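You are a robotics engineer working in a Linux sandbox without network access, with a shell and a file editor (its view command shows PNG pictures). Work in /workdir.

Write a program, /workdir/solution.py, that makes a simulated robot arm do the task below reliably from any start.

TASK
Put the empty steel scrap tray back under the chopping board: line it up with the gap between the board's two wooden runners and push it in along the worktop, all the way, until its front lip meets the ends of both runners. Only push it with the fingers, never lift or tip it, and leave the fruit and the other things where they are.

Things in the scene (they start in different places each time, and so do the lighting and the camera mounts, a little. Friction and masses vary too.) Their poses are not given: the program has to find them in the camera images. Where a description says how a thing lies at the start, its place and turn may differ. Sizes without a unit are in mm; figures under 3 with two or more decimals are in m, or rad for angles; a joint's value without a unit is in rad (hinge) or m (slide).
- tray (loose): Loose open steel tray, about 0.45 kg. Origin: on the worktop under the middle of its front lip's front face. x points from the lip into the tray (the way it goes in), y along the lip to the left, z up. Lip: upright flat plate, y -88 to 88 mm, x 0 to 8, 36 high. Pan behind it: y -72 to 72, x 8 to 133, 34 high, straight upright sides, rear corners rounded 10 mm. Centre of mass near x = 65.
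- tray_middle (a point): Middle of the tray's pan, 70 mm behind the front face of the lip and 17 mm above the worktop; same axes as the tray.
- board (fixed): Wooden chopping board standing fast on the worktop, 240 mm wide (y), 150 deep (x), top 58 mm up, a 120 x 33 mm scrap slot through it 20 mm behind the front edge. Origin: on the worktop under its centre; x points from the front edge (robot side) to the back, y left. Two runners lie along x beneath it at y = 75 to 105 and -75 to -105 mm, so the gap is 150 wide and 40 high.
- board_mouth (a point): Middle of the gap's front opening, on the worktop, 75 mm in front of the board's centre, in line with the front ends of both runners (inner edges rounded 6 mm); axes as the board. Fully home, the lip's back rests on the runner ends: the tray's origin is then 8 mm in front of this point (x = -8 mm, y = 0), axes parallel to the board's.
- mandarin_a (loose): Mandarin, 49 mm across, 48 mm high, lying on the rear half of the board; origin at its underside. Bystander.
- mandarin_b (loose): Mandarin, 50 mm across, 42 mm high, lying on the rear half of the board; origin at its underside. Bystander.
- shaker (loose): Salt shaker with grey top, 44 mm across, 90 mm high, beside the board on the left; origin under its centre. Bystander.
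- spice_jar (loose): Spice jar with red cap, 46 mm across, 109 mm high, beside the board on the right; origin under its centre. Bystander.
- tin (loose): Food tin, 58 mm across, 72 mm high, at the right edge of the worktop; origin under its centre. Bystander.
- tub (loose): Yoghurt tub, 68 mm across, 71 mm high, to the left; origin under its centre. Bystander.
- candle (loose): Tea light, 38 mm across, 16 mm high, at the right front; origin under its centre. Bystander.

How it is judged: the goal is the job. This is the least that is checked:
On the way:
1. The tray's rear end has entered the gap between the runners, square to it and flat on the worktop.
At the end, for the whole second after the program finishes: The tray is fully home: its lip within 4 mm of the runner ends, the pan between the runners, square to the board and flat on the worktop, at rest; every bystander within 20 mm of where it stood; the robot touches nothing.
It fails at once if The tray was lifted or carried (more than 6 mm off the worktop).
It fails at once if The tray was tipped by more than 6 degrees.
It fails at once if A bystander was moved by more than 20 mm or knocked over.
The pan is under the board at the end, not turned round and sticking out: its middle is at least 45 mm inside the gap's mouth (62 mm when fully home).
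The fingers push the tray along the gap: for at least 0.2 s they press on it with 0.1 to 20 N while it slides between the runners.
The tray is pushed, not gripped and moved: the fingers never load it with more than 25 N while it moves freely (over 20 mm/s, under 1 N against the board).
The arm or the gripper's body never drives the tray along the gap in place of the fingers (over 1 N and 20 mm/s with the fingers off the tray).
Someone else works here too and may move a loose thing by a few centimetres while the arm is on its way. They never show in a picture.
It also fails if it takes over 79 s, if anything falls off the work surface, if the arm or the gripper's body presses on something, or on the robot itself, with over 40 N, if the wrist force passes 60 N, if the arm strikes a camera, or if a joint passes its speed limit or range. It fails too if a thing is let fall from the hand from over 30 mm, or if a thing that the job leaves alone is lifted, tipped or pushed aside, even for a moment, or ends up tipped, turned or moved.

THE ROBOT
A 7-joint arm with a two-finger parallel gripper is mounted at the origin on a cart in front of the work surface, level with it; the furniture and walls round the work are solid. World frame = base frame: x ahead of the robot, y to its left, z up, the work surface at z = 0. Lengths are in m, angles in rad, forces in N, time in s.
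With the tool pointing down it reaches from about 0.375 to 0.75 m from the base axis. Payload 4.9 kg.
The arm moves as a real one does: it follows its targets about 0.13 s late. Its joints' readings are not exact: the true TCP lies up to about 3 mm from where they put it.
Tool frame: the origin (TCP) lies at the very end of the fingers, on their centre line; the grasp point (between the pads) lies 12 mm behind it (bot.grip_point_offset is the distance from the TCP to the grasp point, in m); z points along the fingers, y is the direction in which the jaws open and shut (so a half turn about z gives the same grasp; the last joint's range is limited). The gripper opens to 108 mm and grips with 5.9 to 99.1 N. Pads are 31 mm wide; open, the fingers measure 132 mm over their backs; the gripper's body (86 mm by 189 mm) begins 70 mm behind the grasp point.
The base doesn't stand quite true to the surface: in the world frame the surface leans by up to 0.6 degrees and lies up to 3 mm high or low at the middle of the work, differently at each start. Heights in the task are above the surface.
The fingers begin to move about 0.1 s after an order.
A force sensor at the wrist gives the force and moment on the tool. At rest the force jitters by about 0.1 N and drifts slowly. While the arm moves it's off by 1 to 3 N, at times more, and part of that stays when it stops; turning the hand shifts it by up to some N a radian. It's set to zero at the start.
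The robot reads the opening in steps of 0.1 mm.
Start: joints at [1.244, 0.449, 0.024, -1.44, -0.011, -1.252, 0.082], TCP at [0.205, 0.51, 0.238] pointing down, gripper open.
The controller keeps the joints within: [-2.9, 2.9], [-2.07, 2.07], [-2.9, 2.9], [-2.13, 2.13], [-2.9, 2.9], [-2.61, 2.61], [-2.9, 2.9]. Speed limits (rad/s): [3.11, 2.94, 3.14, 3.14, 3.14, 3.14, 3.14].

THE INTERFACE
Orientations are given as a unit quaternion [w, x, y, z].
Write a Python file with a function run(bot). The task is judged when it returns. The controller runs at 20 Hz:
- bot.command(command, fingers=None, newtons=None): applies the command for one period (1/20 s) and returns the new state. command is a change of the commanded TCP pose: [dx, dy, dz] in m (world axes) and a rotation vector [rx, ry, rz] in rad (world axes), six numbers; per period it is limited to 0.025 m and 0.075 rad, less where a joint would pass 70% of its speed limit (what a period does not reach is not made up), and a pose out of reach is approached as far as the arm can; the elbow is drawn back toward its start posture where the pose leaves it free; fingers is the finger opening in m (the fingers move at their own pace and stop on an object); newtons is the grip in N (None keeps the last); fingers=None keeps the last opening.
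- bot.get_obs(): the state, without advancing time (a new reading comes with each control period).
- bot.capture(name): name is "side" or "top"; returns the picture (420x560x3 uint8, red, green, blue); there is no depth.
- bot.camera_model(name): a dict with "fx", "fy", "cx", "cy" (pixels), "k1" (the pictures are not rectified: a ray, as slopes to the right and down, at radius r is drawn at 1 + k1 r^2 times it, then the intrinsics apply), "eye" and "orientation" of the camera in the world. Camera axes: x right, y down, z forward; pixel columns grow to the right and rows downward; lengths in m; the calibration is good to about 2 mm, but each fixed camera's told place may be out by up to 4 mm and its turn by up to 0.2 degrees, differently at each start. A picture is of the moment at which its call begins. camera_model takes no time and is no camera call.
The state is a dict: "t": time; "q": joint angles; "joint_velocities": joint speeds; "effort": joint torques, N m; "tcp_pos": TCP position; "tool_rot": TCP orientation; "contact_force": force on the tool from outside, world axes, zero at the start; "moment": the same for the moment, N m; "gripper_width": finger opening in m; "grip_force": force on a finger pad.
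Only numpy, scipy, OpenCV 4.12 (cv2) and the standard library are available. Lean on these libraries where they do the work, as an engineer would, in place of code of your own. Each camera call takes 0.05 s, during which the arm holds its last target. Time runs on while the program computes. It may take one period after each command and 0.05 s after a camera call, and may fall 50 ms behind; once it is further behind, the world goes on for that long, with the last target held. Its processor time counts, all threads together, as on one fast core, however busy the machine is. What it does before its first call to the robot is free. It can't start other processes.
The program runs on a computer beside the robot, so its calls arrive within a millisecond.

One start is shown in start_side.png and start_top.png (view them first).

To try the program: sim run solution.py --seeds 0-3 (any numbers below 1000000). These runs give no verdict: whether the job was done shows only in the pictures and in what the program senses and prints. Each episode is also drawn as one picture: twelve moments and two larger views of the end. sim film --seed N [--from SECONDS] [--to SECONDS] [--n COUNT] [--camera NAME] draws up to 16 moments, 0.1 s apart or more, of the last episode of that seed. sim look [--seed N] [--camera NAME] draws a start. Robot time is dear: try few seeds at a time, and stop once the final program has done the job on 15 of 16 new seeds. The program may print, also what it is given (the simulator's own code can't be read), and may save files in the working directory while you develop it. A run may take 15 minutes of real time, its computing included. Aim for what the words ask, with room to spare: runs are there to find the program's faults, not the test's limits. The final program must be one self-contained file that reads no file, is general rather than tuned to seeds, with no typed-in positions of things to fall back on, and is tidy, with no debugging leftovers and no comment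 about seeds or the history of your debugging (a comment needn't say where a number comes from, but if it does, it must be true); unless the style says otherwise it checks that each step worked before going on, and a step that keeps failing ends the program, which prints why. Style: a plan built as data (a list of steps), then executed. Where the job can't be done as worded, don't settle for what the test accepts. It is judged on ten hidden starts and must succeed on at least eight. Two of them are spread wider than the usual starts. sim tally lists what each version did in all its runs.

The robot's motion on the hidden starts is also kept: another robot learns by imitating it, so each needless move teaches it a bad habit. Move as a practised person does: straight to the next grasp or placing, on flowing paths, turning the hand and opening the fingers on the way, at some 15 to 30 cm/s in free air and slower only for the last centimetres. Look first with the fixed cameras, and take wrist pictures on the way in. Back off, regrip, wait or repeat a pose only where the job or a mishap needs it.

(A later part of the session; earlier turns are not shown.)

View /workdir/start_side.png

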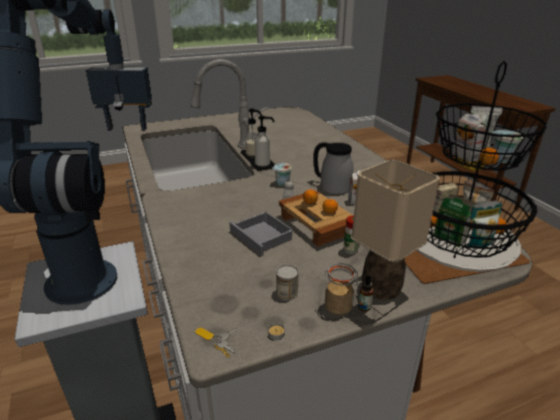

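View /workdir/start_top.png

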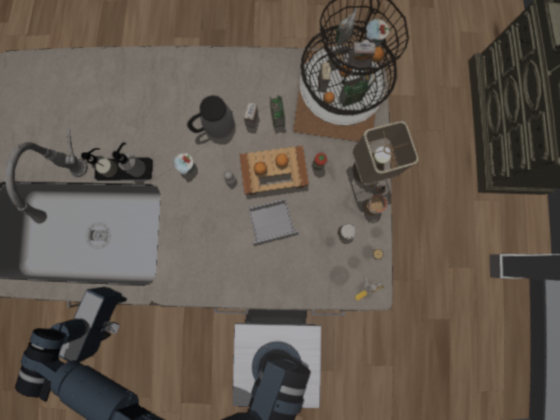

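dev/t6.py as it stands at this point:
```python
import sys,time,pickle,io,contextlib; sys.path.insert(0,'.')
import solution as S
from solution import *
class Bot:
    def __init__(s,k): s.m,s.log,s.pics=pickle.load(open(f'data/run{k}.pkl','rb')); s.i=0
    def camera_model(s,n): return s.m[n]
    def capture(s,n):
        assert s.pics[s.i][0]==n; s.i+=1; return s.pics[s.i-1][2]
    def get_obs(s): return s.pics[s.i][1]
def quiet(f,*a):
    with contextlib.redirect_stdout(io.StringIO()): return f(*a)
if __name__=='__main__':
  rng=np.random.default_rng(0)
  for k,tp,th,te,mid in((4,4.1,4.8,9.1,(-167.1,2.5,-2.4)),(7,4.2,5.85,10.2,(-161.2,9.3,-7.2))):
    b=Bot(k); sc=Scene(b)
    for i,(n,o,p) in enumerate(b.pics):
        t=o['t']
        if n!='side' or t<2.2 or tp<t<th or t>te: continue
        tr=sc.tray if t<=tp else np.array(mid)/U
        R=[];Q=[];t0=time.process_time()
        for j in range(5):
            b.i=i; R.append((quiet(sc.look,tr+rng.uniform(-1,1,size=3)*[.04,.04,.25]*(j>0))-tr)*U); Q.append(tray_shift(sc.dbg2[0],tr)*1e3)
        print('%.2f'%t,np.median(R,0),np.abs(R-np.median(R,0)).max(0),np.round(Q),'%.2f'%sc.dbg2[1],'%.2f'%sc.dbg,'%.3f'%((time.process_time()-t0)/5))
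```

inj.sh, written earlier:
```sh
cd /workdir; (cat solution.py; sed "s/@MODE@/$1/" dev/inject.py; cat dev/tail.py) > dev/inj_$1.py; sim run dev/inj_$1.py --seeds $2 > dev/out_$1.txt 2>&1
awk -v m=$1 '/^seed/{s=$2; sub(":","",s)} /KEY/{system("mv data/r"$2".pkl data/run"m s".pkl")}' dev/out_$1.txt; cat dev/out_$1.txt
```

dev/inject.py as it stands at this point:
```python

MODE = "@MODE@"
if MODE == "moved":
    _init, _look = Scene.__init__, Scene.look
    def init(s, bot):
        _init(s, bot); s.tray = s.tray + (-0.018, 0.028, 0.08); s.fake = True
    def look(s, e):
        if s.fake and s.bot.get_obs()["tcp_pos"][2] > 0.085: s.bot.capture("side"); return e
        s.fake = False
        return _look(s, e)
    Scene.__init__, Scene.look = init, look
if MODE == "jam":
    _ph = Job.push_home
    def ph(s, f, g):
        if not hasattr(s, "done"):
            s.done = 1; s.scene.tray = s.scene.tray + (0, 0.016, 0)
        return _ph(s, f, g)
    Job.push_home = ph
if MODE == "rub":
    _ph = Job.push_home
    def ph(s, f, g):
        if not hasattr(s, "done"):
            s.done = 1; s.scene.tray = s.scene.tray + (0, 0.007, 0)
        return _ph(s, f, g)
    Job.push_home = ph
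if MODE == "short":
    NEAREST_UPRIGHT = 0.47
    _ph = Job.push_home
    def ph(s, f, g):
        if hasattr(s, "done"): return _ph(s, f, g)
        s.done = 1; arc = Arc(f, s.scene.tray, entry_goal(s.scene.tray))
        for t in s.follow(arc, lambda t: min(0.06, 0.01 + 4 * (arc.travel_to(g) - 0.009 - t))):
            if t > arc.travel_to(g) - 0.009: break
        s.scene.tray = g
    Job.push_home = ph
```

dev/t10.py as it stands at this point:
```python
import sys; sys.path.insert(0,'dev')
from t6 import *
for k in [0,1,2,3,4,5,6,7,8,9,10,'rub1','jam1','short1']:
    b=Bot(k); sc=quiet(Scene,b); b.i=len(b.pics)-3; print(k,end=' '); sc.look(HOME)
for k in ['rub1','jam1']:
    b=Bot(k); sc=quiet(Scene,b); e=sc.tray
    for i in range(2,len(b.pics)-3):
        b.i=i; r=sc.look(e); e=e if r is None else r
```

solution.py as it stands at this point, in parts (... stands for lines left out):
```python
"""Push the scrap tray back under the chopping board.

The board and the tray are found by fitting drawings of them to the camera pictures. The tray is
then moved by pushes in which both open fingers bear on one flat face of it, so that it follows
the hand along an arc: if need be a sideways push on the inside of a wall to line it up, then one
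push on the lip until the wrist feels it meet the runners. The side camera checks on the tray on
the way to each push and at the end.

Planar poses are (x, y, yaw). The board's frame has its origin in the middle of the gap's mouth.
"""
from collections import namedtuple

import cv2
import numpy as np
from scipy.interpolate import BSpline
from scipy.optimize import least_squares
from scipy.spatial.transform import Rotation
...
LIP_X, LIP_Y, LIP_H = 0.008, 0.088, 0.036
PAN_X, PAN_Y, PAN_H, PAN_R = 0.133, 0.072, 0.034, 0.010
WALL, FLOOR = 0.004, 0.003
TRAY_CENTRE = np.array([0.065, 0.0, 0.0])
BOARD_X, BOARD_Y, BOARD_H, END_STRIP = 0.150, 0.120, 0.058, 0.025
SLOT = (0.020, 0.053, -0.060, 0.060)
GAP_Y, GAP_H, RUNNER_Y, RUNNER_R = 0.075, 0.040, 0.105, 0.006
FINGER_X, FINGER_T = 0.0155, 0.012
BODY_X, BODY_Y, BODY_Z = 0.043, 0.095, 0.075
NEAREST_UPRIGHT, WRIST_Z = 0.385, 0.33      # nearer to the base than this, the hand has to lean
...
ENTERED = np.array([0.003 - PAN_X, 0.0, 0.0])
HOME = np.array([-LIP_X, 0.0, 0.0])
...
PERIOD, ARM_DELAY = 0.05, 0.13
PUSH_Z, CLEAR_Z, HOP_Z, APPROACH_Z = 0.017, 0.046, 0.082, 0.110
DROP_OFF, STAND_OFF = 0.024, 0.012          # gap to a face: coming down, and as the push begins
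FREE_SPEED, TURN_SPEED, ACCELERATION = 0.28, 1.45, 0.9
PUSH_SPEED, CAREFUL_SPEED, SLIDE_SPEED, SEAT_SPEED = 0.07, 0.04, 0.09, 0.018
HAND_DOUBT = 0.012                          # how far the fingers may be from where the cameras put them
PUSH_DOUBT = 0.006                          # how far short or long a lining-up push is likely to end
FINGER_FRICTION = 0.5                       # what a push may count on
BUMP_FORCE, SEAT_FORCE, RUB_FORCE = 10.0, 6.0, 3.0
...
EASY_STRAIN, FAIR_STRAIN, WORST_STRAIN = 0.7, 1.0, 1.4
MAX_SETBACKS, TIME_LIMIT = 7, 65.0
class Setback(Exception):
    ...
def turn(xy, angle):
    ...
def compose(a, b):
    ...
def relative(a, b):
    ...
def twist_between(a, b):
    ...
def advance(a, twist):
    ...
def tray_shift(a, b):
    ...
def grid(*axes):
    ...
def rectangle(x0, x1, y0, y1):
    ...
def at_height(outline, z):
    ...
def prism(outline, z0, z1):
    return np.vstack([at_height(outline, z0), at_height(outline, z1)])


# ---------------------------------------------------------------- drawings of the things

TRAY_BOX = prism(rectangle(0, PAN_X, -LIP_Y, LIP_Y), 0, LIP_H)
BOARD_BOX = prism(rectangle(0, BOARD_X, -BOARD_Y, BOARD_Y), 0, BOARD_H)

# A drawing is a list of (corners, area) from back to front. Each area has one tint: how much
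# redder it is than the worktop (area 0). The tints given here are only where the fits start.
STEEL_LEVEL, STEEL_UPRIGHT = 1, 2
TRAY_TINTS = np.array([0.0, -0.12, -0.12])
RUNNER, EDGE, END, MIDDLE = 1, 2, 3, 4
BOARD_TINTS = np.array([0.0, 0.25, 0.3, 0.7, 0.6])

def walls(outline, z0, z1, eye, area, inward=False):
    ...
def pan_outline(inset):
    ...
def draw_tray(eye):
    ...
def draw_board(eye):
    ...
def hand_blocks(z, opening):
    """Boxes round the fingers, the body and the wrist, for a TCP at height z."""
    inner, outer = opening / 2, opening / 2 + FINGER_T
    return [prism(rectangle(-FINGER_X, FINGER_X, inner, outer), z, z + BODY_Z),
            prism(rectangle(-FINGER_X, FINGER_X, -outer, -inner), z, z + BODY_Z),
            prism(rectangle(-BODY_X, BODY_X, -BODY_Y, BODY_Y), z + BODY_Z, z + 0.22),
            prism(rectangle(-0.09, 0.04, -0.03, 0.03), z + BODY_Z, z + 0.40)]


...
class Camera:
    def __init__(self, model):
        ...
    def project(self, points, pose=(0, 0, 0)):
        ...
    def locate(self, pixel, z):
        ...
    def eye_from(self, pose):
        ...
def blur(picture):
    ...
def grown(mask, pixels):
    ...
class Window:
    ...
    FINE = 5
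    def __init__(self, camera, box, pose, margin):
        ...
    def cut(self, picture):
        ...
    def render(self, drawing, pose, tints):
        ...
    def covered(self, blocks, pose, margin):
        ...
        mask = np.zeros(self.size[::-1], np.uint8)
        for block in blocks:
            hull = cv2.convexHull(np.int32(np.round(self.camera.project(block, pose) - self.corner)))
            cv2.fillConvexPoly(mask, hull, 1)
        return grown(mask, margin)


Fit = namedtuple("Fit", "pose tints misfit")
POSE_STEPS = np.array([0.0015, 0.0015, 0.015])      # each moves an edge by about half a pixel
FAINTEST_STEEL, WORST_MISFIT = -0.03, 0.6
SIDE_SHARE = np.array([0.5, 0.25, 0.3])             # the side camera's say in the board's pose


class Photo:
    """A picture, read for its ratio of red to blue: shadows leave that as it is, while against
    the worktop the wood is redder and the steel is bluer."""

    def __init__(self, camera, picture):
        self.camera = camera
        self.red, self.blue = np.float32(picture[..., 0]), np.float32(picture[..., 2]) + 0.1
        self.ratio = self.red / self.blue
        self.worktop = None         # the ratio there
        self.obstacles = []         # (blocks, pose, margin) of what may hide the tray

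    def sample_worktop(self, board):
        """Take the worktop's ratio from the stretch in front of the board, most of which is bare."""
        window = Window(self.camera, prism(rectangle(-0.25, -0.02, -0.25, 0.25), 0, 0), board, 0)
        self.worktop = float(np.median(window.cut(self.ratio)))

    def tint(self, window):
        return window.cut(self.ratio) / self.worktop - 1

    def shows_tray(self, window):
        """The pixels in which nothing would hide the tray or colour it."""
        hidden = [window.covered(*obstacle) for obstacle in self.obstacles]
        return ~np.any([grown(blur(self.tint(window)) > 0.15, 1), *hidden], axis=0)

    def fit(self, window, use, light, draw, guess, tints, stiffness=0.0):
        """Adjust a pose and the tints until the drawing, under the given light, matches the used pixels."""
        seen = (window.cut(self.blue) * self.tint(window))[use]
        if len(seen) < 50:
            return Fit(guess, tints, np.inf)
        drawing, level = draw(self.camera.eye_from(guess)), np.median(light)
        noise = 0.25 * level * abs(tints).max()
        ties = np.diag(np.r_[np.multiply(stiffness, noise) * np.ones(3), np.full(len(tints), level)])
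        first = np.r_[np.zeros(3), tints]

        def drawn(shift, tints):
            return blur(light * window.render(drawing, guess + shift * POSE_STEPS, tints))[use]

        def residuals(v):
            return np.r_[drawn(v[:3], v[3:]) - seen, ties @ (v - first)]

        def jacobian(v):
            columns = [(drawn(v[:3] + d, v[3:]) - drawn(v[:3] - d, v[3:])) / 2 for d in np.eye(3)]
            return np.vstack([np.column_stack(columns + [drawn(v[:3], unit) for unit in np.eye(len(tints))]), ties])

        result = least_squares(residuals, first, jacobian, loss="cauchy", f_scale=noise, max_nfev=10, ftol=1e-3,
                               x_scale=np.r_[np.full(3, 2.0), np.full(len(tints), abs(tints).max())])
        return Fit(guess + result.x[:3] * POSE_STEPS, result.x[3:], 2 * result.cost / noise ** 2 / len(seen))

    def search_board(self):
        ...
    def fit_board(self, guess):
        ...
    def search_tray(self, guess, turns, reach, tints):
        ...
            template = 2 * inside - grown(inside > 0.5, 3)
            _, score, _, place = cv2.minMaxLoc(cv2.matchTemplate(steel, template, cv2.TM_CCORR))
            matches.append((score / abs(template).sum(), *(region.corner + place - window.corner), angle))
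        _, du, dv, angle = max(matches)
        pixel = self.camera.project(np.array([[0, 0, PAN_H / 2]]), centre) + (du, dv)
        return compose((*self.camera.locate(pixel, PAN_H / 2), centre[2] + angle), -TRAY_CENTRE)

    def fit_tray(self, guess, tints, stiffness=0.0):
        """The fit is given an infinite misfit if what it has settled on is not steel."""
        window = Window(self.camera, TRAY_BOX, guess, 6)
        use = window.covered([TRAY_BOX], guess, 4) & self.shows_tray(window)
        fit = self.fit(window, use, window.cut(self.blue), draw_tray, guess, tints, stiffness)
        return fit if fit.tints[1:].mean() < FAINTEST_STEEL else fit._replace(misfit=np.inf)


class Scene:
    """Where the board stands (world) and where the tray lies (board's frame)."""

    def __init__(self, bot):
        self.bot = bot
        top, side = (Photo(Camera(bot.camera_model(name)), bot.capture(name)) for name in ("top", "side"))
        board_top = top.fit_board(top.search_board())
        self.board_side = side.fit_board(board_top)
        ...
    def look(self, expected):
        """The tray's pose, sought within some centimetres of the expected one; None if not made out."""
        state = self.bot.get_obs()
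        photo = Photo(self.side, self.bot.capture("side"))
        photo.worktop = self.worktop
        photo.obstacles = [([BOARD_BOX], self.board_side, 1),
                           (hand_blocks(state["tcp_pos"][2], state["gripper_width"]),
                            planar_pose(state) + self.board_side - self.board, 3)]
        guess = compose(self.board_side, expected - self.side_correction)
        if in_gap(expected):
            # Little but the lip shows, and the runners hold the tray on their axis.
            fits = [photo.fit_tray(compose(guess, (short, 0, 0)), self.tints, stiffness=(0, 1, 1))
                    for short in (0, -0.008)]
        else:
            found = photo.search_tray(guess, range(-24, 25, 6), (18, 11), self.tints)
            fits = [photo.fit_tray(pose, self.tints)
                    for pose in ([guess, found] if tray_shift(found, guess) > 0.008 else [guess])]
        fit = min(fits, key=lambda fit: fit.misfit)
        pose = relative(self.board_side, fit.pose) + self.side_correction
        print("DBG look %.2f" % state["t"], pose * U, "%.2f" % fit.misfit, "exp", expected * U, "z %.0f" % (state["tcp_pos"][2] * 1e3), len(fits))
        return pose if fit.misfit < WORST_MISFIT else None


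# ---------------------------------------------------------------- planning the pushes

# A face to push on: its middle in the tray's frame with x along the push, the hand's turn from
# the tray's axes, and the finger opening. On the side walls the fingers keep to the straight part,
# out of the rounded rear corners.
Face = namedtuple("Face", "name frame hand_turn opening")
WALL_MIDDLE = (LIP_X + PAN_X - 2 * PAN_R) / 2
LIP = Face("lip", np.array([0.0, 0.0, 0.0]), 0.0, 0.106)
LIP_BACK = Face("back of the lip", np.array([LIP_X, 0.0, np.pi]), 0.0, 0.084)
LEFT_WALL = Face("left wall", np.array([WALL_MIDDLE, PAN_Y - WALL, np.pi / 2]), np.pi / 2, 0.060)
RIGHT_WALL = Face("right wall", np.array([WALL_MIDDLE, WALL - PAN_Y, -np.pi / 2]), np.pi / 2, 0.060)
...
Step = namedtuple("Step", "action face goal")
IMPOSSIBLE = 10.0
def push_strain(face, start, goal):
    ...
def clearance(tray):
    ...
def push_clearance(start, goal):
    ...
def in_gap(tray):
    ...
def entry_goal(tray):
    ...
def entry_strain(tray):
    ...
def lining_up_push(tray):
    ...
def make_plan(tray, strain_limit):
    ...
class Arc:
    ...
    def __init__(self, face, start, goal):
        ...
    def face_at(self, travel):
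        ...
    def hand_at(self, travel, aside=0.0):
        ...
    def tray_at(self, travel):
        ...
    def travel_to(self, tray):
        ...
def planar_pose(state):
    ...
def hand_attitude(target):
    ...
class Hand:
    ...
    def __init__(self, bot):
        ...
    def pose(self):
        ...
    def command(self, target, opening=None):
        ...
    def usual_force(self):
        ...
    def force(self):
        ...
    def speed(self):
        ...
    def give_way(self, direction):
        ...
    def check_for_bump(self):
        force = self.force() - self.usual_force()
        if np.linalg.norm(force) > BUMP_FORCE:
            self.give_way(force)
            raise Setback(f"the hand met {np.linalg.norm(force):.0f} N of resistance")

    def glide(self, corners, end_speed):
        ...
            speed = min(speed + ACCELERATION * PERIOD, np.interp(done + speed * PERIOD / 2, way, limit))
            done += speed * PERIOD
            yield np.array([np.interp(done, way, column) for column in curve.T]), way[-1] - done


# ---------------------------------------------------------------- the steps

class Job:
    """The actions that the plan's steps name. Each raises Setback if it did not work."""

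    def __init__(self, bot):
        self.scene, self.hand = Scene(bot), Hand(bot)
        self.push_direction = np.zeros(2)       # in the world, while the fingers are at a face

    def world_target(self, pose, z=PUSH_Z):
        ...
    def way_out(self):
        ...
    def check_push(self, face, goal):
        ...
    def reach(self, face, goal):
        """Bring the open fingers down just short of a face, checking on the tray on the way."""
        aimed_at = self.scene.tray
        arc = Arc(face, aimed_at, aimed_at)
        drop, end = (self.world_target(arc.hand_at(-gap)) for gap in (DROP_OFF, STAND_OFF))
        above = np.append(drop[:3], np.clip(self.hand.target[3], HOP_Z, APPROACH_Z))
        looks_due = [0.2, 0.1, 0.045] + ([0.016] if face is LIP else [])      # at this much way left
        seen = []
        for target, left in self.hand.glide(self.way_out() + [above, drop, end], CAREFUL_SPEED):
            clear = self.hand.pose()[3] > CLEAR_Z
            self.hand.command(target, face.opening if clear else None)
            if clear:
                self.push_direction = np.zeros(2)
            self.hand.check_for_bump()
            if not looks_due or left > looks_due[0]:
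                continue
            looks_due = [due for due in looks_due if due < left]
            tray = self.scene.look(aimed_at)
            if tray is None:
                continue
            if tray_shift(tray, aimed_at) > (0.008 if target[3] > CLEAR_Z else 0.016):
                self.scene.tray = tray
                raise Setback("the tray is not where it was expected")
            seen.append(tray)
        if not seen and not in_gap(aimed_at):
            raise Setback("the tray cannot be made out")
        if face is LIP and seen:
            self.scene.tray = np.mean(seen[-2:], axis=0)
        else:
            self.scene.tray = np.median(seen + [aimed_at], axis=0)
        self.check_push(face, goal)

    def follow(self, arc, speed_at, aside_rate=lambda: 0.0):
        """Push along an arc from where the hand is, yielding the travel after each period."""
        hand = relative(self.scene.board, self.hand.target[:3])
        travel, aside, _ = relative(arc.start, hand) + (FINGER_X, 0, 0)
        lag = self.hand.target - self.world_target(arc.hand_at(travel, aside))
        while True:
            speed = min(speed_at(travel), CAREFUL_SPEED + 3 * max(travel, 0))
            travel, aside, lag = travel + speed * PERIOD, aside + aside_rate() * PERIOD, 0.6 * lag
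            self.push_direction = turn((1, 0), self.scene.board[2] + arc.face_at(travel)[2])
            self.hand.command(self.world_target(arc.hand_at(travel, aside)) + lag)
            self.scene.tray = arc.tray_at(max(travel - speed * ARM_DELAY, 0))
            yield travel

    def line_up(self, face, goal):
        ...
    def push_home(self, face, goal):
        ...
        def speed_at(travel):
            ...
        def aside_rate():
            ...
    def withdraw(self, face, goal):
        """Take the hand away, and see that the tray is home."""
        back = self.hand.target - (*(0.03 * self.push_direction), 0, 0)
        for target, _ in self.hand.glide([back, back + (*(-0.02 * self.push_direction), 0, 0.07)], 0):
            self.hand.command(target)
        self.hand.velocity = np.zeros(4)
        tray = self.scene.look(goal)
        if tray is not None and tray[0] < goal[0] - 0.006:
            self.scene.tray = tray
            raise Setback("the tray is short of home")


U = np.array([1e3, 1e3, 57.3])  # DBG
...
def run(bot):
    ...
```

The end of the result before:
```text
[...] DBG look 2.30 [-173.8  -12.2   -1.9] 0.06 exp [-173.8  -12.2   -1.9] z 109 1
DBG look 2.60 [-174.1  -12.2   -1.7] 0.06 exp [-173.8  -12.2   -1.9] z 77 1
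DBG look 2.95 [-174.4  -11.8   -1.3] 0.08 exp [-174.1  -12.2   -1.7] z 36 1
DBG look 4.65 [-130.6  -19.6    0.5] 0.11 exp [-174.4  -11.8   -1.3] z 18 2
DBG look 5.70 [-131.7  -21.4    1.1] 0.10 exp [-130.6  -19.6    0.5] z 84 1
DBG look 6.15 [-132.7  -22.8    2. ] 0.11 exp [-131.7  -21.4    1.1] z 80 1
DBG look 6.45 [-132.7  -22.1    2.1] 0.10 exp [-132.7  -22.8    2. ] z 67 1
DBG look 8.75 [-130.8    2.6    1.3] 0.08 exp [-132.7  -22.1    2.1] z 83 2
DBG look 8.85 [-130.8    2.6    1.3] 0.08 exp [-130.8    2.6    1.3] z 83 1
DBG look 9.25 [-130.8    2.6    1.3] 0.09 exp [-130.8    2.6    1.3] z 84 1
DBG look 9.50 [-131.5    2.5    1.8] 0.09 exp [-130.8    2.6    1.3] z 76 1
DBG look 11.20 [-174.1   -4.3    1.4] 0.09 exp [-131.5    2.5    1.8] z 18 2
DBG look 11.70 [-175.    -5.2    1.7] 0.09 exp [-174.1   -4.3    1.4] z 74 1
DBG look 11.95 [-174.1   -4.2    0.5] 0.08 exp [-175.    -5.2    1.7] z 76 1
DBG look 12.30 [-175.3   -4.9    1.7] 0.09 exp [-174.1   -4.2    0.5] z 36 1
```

```bash
cd /workdir; python3 - <<'E'
s=open('solution.py').read()
s=s.replace("""        ties = np.diag(np.r_[np.multiply(stiffness, noise) * np.ones(3), np.full(len(tints), level)])
""","""        ties = np.diag(np.r_[0, 10 * noise, 10 * noise, np.full(len(tints), TT * level)] if held
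                       else np.r_[0, 0, 0, np.full(len(tints), level)])
""").replace("stiffness=0.0","held=False").replace("guess, tints, stiffness)","guess, tints, held)")
s=s.replace("""            fits = [photo.fit_tray(compose(guess, (short, 0, 0)), self.tints, stiffness=(0, 1, 1))
                    for short in (0, -0.008)]""","""            fits = [photo.fit_tray(compose(guess, (-0.003, 0, 0)), self.tints, held=True)]""")
s=s.replace("class Scene:","TT=30\nclass Scene:")
open('solution.py','w').write(s)
E
sed -i '/^for k in \[.rub1/,$d' dev/t10.py; sed -i 's/^for k in/S.TT=float(sys.argv[1])\nfor k in/' dev/t10.py; python3 dev/t10.py 30; python3 dev/t10.py 300
cat > dev/t13.py <<'E'
import sys; sys.path.insert(0,'dev')
from t6 import *
L=[]
for k in [0,1,2,5,7,10]:
    b=Bot(k); n,st,p=b.pics[-2]; cam=Camera(b.m['top']); z=st['tcp_pos'][2]; h=planar_pose(st)
    u,v=np.int32(cam.project(np.array([[0,0,.25]]),h)[0]); c=cv2.resize(cv2.convertScaleAbs(p[v-50:v+50,u-60:u+60],alpha=1.5),None,fx=5,fy=5)
    for bl in hand_blocks(z,st['gripper_width'])[2:]+[prism(rectangle(-.2,.05,-.08,.08),z+.3,z+.42)]:
        cv2.polylines(c,[cv2.convexHull(np.int32((cam.project(bl,h)-(u-60,v-50)+.5)*5))],True,(255,0,0))
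    L.append(c)
cv2.imwrite('dev/T.png',np.vstack([np.hstack(L[:3]),np.hstack(L[3:])])[...,::-1])
E
python3 dev/t13.py
```

View /workdir/dev/T.png

```text
0 DBG look 7.78 [-4.4  0.5  0. ] 0.12 exp [-8.  0.  0.] z 86 1
1 DBG look 7.40 [-7.  -0.6  0. ] 0.14 exp [-8.  0.  0.] z 87 1
2 DBG look 10.57 [-4.7  1.  -0.5] 0.19 exp [-8.  0.  0.] z 86 1
3 DBG look 10.95 [-3.1 -0.2  0. ] 0.25 exp [-8.  0.  0.] z 86 1
4 DBG look 13.43 [-0.7  1.7 -0. ] 0.20 exp [-8.  0.  0.] z 86 1
5 DBG look 11.32 [ 0.5  0.9 -0. ] 0.24 exp [-8.  0.  0.] z 87 1
6 DBG look 10.31 [-7.5  0.2  0. ] 0.16 exp [-8.  0.  0.] z 86 1
7 DBG look 11.71 [ 2.6 -2.   0. ] 0.30 exp [-8.  0.  0.] z 87 1
8 DBG look 11.66 [-3.  -0.7 -0. ] 0.22 exp [-8.  0.  0.] z 86 1
9 DBG look 11.72 [-3.2 -0.9  0. ] 0.19 exp [-8.  0.  0.] z 86 1
10 DBG look 11.26 [-0.   1.6 -0. ] 0.42 exp [-8.  0.  0.] z 87 1
rub1 DBG look 17.34 [-6.9 -0.7  0. ] 0.12 exp [-8.  0.  0.] z 87 1
jam1 DBG look 16.80 [-7.  -0.6  0. ] 0.12 exp [-8.  0.  0.] z 87 1
short1 DBG look 7.00 [-17.    1.2   0. ] 0.26 exp [-8.  0.  0.] z 85 1
0 DBG look 7.78 [-4.4  0.5  0. ] 0.12 exp [-8.  0.  0.] z 86 1
1 DBG look 7.40 [-7.  -0.6  0. ] 0.14 exp [-8.  0.  0.] z 87 1
2 DBG look 10.57 [-4.3  1.1 -0.3] 0.17 exp [-8.  0.  0.] z 86 1
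3 DBG look 10.95 [-3.2 -0.2  0. ] 0.25 exp [-8.  0.  0.] z 86 1
4 DBG look 13.43 [-0.7  1.7 -0. ] 0.20 exp [-8.  0.  0.] z 86 1
5 DBG look 11.32 [ 0.3  0.9 -0. ] 0.24 exp [-8.  0.  0.] z 87 1
6 DBG look 10.31 [-7.5  0.2  0. ] 0.16 exp [-8.  0.  0.] z 86 1
7 DBG look 11.71 [ 2.6 -2.   0. ] 0.30 exp [-8.  0.  0.] z 87 1
8 DBG look 11.66 [-4.4 -0.5 -0. ] 0.21 exp [-8.  0.  0.] z 86 1
9 DBG look 11.72 [-3.2 -0.9  0. ] 0.19 exp [-8.  0.  0.] z 86 1
10 DBG look 11.26 [-3.6  1.1 -0. ] 0.36 exp [-8.  0.  0.] z 87 1
rub1 DBG look 17.34 [-6.9 -0.7  0. ] 0.12 exp [-8.  0.  0.] z 87 1
jam1 DBG look 16.80 [-7.  -0.6  0. ] 0.12 exp [-8.  0.  0.] z 87 1
short1 DBG look 7.00 [-17.    1.2   0. ] 0.26 exp [-8.  0.  0.] z 85 1
```

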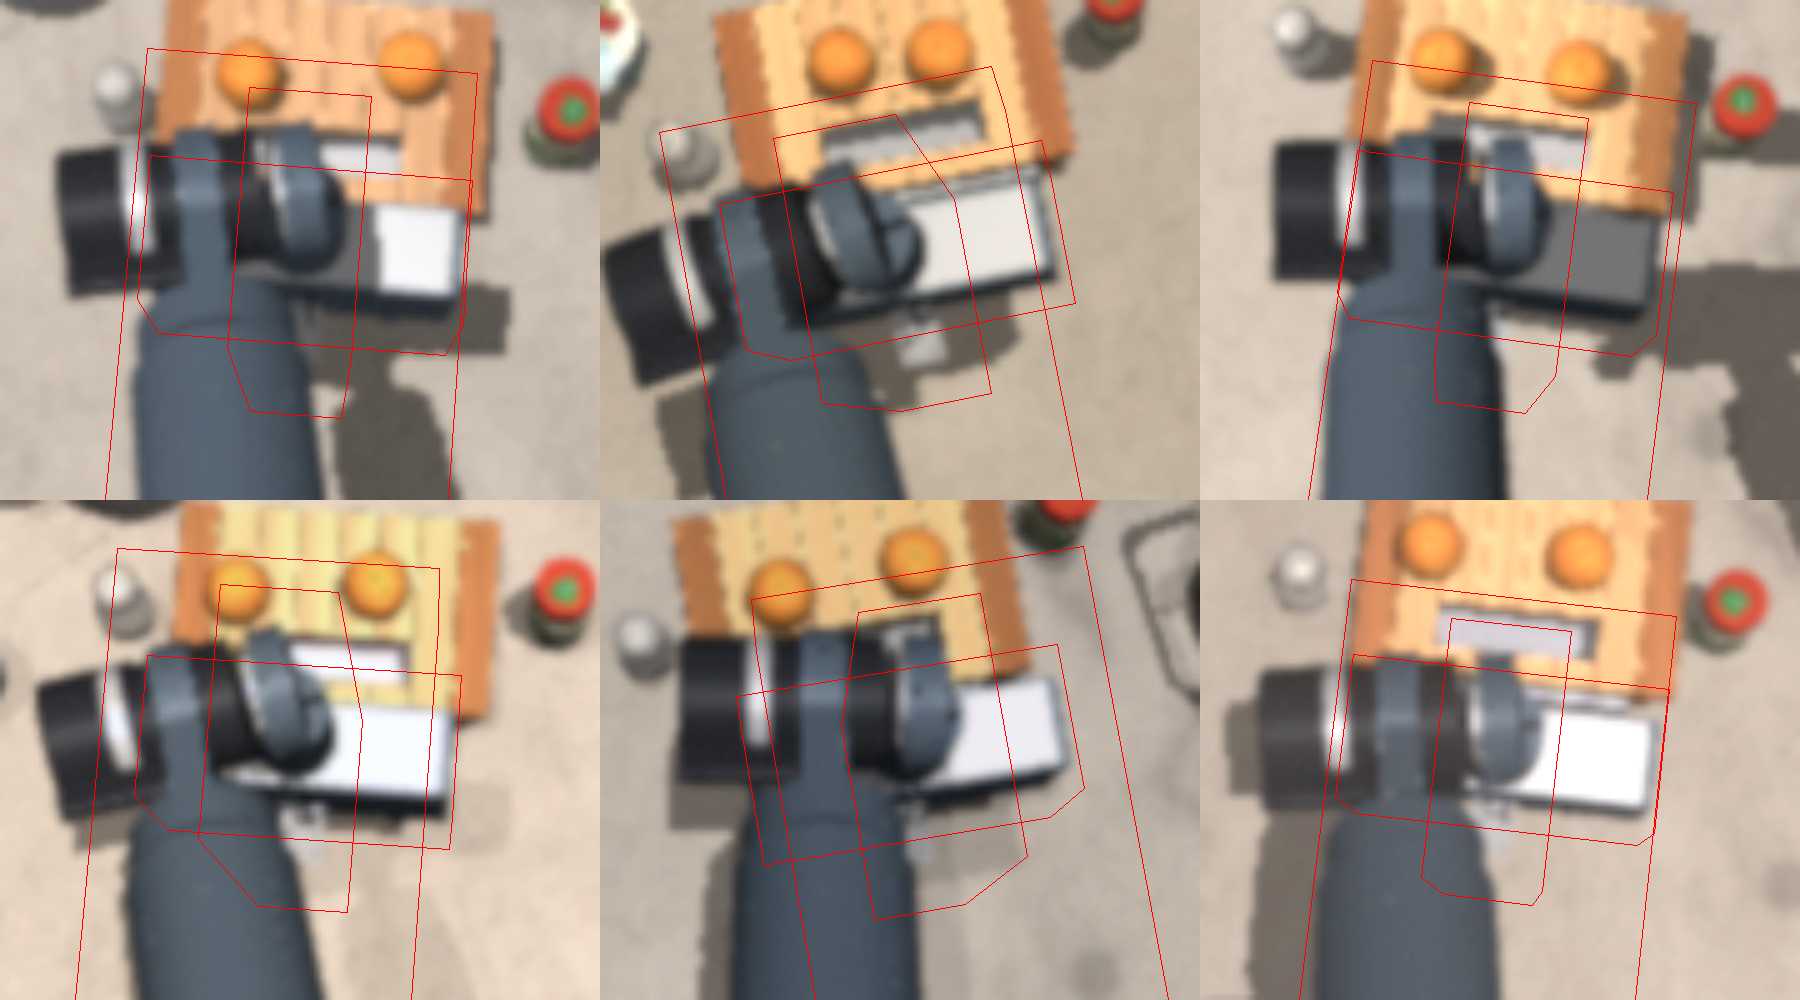

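```bash
cd /workdir; python3 - <<'E'
s=open('solution.py').read()
a=s.index('Fit = namedtuple'); b=s.index('    def tint(self')
s=s[:a]+'''Fit = namedtuple("Fit", "pose tints misfit")
POSE_STEPS = np.array([0.0015, 0.0015, 0.015])      # each moves an edge by about half a pixel
FAINTEST_STEEL, WORST_MISFIT = -0.03, 0.6
SIDE_SHARE = np.array([0.5, 0.25, 0.3])             # the side camera's say in the board's pose


class Photo:
    """A picture, read for its ratio of red to blue: shadows leave that as it is, while against
    the worktop the wood is redder and the steel is bluer."""

    def __init__(self, camera, picture, worktop=None, obstacles=()):
        self.camera = camera
        self.blue = np.float32(picture[..., 2]) + 0.1
        self.ratio = picture[..., 0] / self.blue
        self.worktop = worktop          # the ratio there
        self.obstacles = obstacles      # (blocks, pose, margin) of what may hide the tray

    def sample_worktop(self, board):
        """Take the worktop's ratio from the stretch in front of the board, most of which is bare."""
        window = Window(self.camera, prism(rectangle(-0.25, -0.02, -0.25, 0.25), 0, 0), board, 0)
        self.worktop = float(np.median(window.cut(self.ratio)))

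'''+s[b:]
s=s.replace("TT * level","100 * level")
s=s.replace('''        """Adjust a pose and the tints until the drawing, under the given light, matches the used pixels."""''','''        """Adjust a pose and the tints until the drawing, under the given light, matches the used pixels.

        If `held`, only the pose's x is free to change much.
        """''')
a=s.index('TT=30'); b=s.index('# ---------------------------------------------------------------- planning')
s=s[:a]+'''# What a camera's first picture showed: where it puts the board, the colours, and what has to be
# added to its reading of the tray to agree with the top camera's.
View = namedtuple("View", "camera board worktop tints correction")


class Scene:
    """Where the board stands (world) and where the tray lies (board's frame).

    The tray is always measured against the board in the same camera, so that the camera's
    mounting error drops out.
    """

    def __init__(self, bot):
        self.bot = bot
        top, side = (Photo(Camera(bot.camera_model(name)), bot.capture(name)) for name in ("top", "side"))
        board_top = top.fit_board(top.search_board())
        board_side = side.fit_board(board_top)
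        self.board = board_top + SIDE_SHARE * (board_side - board_top)
        top.obstacles, side.obstacles = [([BOARD_BOX], board_top, 1)], [([BOARD_BOX], board_side, 1)]

        guess = compose(board_top, (-PAN_X - 0.06, 0, 0))
        for turns, reach in ((range(-60, 61, 6), (42, 22)), (range(-4, 5, 2), 2)):
            guess = top.search_tray(guess, turns, reach, TRAY_TINTS)
        from_top = top.fit_tray(guess, TRAY_TINTS)
        self.tray = relative(board_top, from_top.pose)
        from_side = side.fit_tray(compose(board_side, self.tray), TRAY_TINTS)
        c = lambda p: compose(p, TRAY_CENTRE) * U  # DBG
        print("DBG board", self.board * U, (board_side - board_top) * U, "top", self.tray * U, "top-side", c(self.tray) - c(relative(board_side, from_side.pose)), from_top.tints * 100, from_side.tints * 100, "%.2f %.2f" % (from_top.misfit, from_side.misfit))
        if max(from_top.misfit, from_side.misfit) > WORST_MISFIT:
            raise Setback("the tray is not to be seen in front of the board")
        self.views = {
            "top": View(top.camera, board_top, top.worktop, from_top.tints, np.zeros(3)),
            "side": View(side.camera, board_side, side.worktop, from_side.tints,
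                         self.tray - relative(board_side, from_side.pose)),
        }

    def look(self, name, expected):
        """The tray's pose, sought within some centimetres of the expected one; None if not made out."""
        view, state = self.views[name], self.bot.get_obs()
        x, y, _ = hand = planar_pose(state) + view.board - self.board
        z = state["tcp_pos"][2]
        photo = Photo(view.camera, self.bot.capture(name), view.worktop,
                      [([BOARD_BOX], view.board, 1), (hand_blocks(z, state["gripper_width"]), hand, 3),
                       ([WRIST_BOX + (0, 0, z)], (x, y, np.arctan2(y, x)), 3)])
        guess = compose(view.board, expected - view.correction)
        if in_gap(expected):
            # Little of the tray shows, but the runners hold it on their axis.
            fits = [photo.fit_tray(compose(guess, (-0.003, 0, 0)), view.tints, held=True)]
        else:
            found = photo.search_tray(guess, range(-24, 25, 6), SEARCH_REACH[name], view.tints)
            fits = [photo.fit_tray(pose, view.tints)
                    for pose in ([guess, found] if tray_shift(found, guess) > 0.008 else [guess])]
        fit = min(fits, key=lambda fit: fit.misfit)
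        pose = relative(view.board, fit.pose) + view.correction
        print("DBG look %.2f" % state["t"], name, pose * U, "%.2f" % fit.misfit, "exp", expected * U, "z %.0f" % (state["tcp_pos"][2] * 1e3), len(fits))
        return pose if fit.misfit < WORST_MISFIT else None


'''+s[b:]
s=s.replace("FAINTEST_STEEL, WORST_MISFIT = -0.03, 0.6\n",'FAINTEST_STEEL, WORST_MISFIT = -0.03, 0.6\nSEARCH_REACH = {"top": (15, 15), "side": (18, 11)}  # pixels across and down: about 55 mm\n')
s=s.replace("BOARD_BOX = prism(rectangle(0, BOARD_X, -BOARD_Y, BOARD_Y), 0, BOARD_H)\n","BOARD_BOX = prism(rectangle(0, BOARD_X, -BOARD_Y, BOARD_Y), 0, BOARD_H)\nWRIST_BOX = prism(rectangle(-0.25, 0.04, -0.03, 0.14), 0.25, 0.33)      # above the TCP, x away from the base\n")
s=s.replace('''    """Boxes round the fingers, the body and the wrist, for a TCP at height z."""''','''    """Boxes round the fingers, the gripper's body and the bracket on it, for a TCP at height z."""''')
s=s.replace("z + BODY_Z, z + 0.22),","z + BODY_Z, z + 0.20),").replace("prism(rectangle(-0.09, 0.04, -0.03, 0.03), z + BODY_Z, z + 0.40)]","prism(rectangle(-0.09, 0, -0.02, 0.02), z + BODY_Z, z + 0.13)]")
a=s.index('        looks_due = ['); b=s.index('    def follow(self')
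s=s[:a]+'''        looks_due, seen = list(LIP_LOOKS if face is LIP else INSIDE_LOOKS), {"side": [], "top": []}
        for target, left in self.hand.glide(self.way_out() + [above, drop, end], CAREFUL_SPEED):
            clear = self.hand.pose()[3] > CLEAR_Z
            self.hand.command(target, face.opening if clear else None)
            if clear:
                self.push_direction = np.zeros(2)
            self.hand.check_for_bump()
            camera = None
            while looks_due and left < looks_due[0][0]:
                _, camera = looks_due.pop(0)
            tray = self.scene.look(camera, aimed_at) if camera else None
            if tray is None:
                continue
            if tray_shift(tray, aimed_at) > (0.009 if target[3] > CLEAR_Z else 0.016):
                self.scene.tray = tray
                raise Setback("the tray is not where it was expected")
            seen[camera].append(tray)
            self.scene.tray = np.mean(seen["top"] or seen["side"] + [aimed_at], axis=0)
            self.check_push(face, goal)
        if not any(seen.values()) and not in_gap(aimed_at):
            raise Setback("the tray cannot be made out")

'''+s[b:]
s=s.replace('''class Job:''','''# The pictures taken on the way to a face: how much of the way is left, and the camera. With the
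# hand in front of the lip, the top camera sees the rear of the tray past the wrist.
INSIDE_LOOKS = ((0.2, "side"), (0.1, "side"), (0.045, "side"))
LIP_LOOKS = ((0.2, "side"), (0.1, "side"), (0.045, "top"), (0.016, "top"))


class Job:''')
s=s.replace("tray = self.scene.look(goal)",'tray = self.scene.look("side", goal)')
s=s.replace('''            self.give_way(force)
            raise''','''            self.give_way(force)
            for _ in range(round(ARM_DELAY / PERIOD)):
                self.command(self.target)
            raise''')
s=s.replace('''hand along an arc: if need be a sideways push on the inside of a wall to line it up, then one
push on the lip until the wrist feels it meet the runners. The side camera checks on the tray on
the way to each push and at the end.''','''hand along an arc: if need be a push on the inside of a wall to line it up, then one
push on the lip until the wrist feels it meet the runners. The cameras check on the tray on the
way to each push and at the end.''')
open('solution.py','w').write(s)
s=open('dev/inject.py').read()
s=s.replace("def look(s, e):","def look(s, n, e):").replace('s.bot.capture("side")','s.bot.capture(n)').replace("_look(s, e)","_look(s, n, e)")
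s+='''if MODE == "probe":
    _fo = Job.follow
    def fo(s, arc, *a):
        done = arc.face is not LIP
        for t in _fo(s, arc, *a):
            if not done and t > arc.length - 0.008:
                done = True; print("PROBE", end=" "); s.scene.look("top", s.scene.tray)
            yield t
    Job.follow = fo
'''
open('dev/inject.py','w').write(s)
E
sed -i 's/sc.look(HOME)/sc.look("side",HOME)/' dev/t10.py; python3 dev/t10.py 0 | head -3 && bash dev/inj.sh probe 11 && bash dev/inj.sh probe 20-21 && bash dev/inj.sh probe 25
```

```text
0 DBG look 7.78 side [-4.1  0.6  0. ] 0.12 exp [-8.  0.  0.] z 86 1
1 DBG look 7.40 side [-7.  -0.6  0. ] 0.14 exp [-8.  0.  0.] z 87 1
2 DBG look 10.57 side [-4.2  1.1 -0.2] 0.16 exp [-8.  0.  0.] z 86 1
seed 11: ran (13.4 s, 0.2 s of it while the program computed)
  peaks (forces smoothed over 0.04 s; joint_speed as a share of its limit): {'wrist_N': 12.11, 'joint_speed': 0.4}
  printed:
    DBG board [610.8   6.  -10.6] [8.1 3.  0.5] top [-176.4   68.6  -10.8] top-side [1.8 0.  0.5] [  0.  -11.4 -11. ] [ -0.  -14.2 -12.7] 0.04 0.13
    DBG step reach right wall [-192.3    9.1   -5.4] 0.3
    DBG look 1.95 side [-176.3   68.1  -10.6] 0.09 exp [-176.4   68.6  -10.8] z 140 1
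    DBG look 2.35 side [-176.3   68.1  -10.5] 0.09 exp [-176.4   68.6  -10.8] z 108 1
    DBG look 2.70 side [-176.4   68.2  -10.6] 0.10 exp [-176.4   68.6  -10.8] z 70 1
    DBG step line_up right wall [-192.3    9.1   -5.4] 3.35
    DBG step reach lip [-8.  0.  0.] 4.7
    DBG look 5.70 side [-193.4    8.1   -5.1] 0.09 exp [-192.3    9.1   -5.4] z 83 1
    DBG look 6.15 side [-193.2    8.6   -5.3] 0.09 exp [-192.3    9.1   -5.4] z 80 1
    DBG look 6.45 top [-192.1    8.4   -5.5] 0.04 exp [-192.3    9.1   -5.4] z 67 1
    DBG look 6.90 top [-192.3    8.1   -5.3] 0.04 exp [-192.3    9.1   -5.4] z 33 1
    DBG step push_home lip [-8.  0.  0.] 7.2
    DBG entry [-192.2    8.3   -5.4] 0.11833524439517003
    PROBE DBG look 8.40 top [-145.3    2.    -1. ] 0.06 exp [-142.8    1.2   -1.1] z 17 2
    DBG seated [ 3.9  0.9 -0.1]
    DBG step withdraw lip [-8.  0.  0.] 11.25
    DBG look 11.95 side [-3.8  1.3  0. ] 0.49 exp [-8.  0.  0.] z 87 1
    The tray is home.
    KEY 83752
seed 11 drawn, picture: /workdir/pics/film_57_11.png
1 run
seed 20: ran (12.87 s, 0.12 s of it while the program computed)
  peaks (forces smoothed over 0.04 s; joint_speed as a share of its limit): {'wrist_N': 13.66, 'joint_speed': 0.37}
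  printed:
    DBG board [618.2  -7.6  11.6] [1.9 0.2 1.4] top [-168.5   32.3   -3.4] top-side [-0.8 -2.8  1.3] [  0.  -12.9 -14.3] [ -0.  -17.3 -17.3] 0.07 0.12
    DBG step reach right wall [-173.6    0.     0. ] 0.225
    DBG look 2.17 side [-168.5   32.3   -3.4] 0.06 exp [-168.5   32.3   -3.4] z 134 1
    DBG look 2.62 side [-168.4   32.1   -3.2] 0.07 exp [-168.5   32.3   -3.4] z 100 1
    DBG look 2.92 side [-168.5   32.3   -3.4] 0.07 exp [-168.5   32.3   -3.4] z 72 1
    DBG step line_up right wall [-173.6    0.     0. ] 3.625
    DBG step reach lip [-8.  0.  0.] 4.575
    DBG look 5.58 side [-174.9   -2.1    0.5] 0.07 exp [-173.6    0.     0. ] z 83 1
    DBG look 6.03 side [-174.9   -2.1    0.5] 0.06 exp [-173.6    0.     0. ] z 79 1
    DBG look 6.33 top [-172.6   -5.     0.7] 0.05 exp [-173.6    0.     0. ] z 67 1
    DBG look 6.78 top [-172.3   -4.7    0.8] 0.07 exp [-173.6    0.     0. ] z 33 1
    DBG step push_home lip [-8.  0.  0.] 7.075
    DBG entry [-172.5   -4.8    0.8] 0.17166973276884337
    PROBE DBG look 8.03 top [-133.4   -2.5    2.2] 0.08 exp [-142.3   -1.3    0.2] z 17 2
    DBG seated [ 0.9  5.2 -0.1]
    DBG step withdraw lip [-8.  0.  0.] 10.725
    DBG look 11.43 side [-7.8 -0.6  0. ] 0.12 exp [-8.  0.  0.] z 86 1
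    The tray is home.
    KEY 33906
seed 21: ran (13.34 s, 0.14 s of it while the program computed)
  peaks (forces smoothed over 0.04 s; joint_speed as a share of its limit): {'wrist_N': 11.63, 'joint_speed': 0.4}
  printed:
    DBG board [572.2   3.2  -9.4] [-10.  -10.8  -0.1] top [-168.5   77.7  -11.2] top-side [-2.3 -3.2 -0.4] [  0.  -10.9 -10.3] [  0.  -15.4 -13.9] 0.04 0.13
    DBG step reach right wall [-189.5    9.3   -5.6] 0.2417
    DBG look 1.84 side [-168.6   77.7  -11.2] 0.09 exp [-168.5   77.7  -11.2] z 140 1
    DBG look 2.24 side [-168.6   77.7  -11.2] 0.10 exp [-168.5   77.7  -11.2] z 107 1
    DBG look 2.54 side [-168.7   80.6  -11.1] 0.12 exp [-168.5   77.7  -11.2] z 76 1
    DBG step line_up right wall [-189.5    9.3   -5.6] 3.2417
    DBG step reach lip [-8.  0.  0.] 4.6917
    DBG look 5.69 side [-187.7   16.1   -6.5] 0.07 exp [-189.5    9.3   -5.6] z 83 1
    DBG look 6.14 side [-188.1   15.5   -6.4] 0.07 exp [-189.5    9.3   -5.6] z 79 1
    DBG look 6.44 top [-187.9   12.    -5.8] 0.05 exp [-189.5    9.3   -5.6] z 67 1
    DBG look 6.89 top [-188.    11.5   -5.6] 0.04 exp [-189.5    9.3   -5.6] z 33 1
    DBG step push_home lip [-8.  0.  0.] 7.1917
    DBG entry [-188.    11.8   -5.7] 0.08576634821135903
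    PROBE DBG look 8.39 top [-144.1    2.5   -1.2] 0.05 exp [-141.6    1.9   -1.1] z 17 2
    DBG seated [ 3.3 -2.7 -0.1]
    DBG step withdraw lip [-8.  0.  0.] 11.1917
    DBG look 11.89 side [-7.   0.6 -0. ] 0.13 exp [-8.  0.  0.] z 86 1
    The tray is home.
    KEY 67801
seed 20 drawn, picture: /workdir/pics/film_59_20.png
seed 21 drawn, picture: /workdir/pics/film_59_21.png
2 run
seed 25: ran (12.95 s, 0.15 s of it while the program computed)
  peaks (forces smoothed over 0.04 s; joint_speed as a share of its limit): {'wrist_N': 12.67, 'joint_speed': 0.35}
  printed:
    DBG board [616.8  90.2  -2.9] [ 5.8  6.7 -0.2] top [-180.   -48.6    7.8] top-side [-0.5 -4.2  0.3] [ -0.  -10.8  -9.5] [  0.  -14.7 -12.1] 0.09 0.15
    DBG step reach left wall [-190.4   -8.5    4.9] 0.25
    DBG look 1.85 side [-180.1  -49.5    7.8] 0.13 exp [-180.   -48.6    7.8] z 141 1
    DBG look 2.25 side [-180.2  -49.1    7.9] 0.12 exp [-180.   -48.6    7.8] z 108 1
    DBG look 2.55 side [-180.1  -49.1    7.9] 0.13 exp [-180.   -48.6    7.8] z 76 1
    DBG step line_up left wall [-190.4   -8.5    4.9] 3.25
    DBG step reach lip [-8.  0.  0.] 4.35
    DBG look 5.35 side [-190.7   -7.3    5.4] 0.11 exp [-190.4   -8.5    4.9] z 83 1
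    DBG look 5.80 side [-191.    -7.3    5.4] 0.11 exp [-190.4   -8.5    4.9] z 79 1
    DBG look 6.10 top [-189.3   -6.7    5.1] 0.11 exp [-190.4   -8.5    4.9] z 67 1
    DBG look 6.55 top [-189.7   -7.     5.2] 0.10 exp [-190.4   -8.5    4.9] z 33 1
    DBG step push_home lip [-8.  0.  0.] 6.85
    DBG entry [-189.5   -6.9    5.1] 0.13218738064737448
    PROBE DBG look 8.05 top [-146.3    0.6    0.3] 0.18 exp [-142.   -1.    1.] z 17 2
    DBG seated [ 2.3 -1.4 -0.1]
    DBG step withdraw lip [-8.  0.  0.] 10.8
    DBG look 11.50 side [-5.1  0.3  0. ] 0.34 exp [-8.  0.  0.] z 86 1
    The tray is home.
    KEY 82912
seed 25 drawn, picture: /workdir/pics/film_60_25.png
1 run
```

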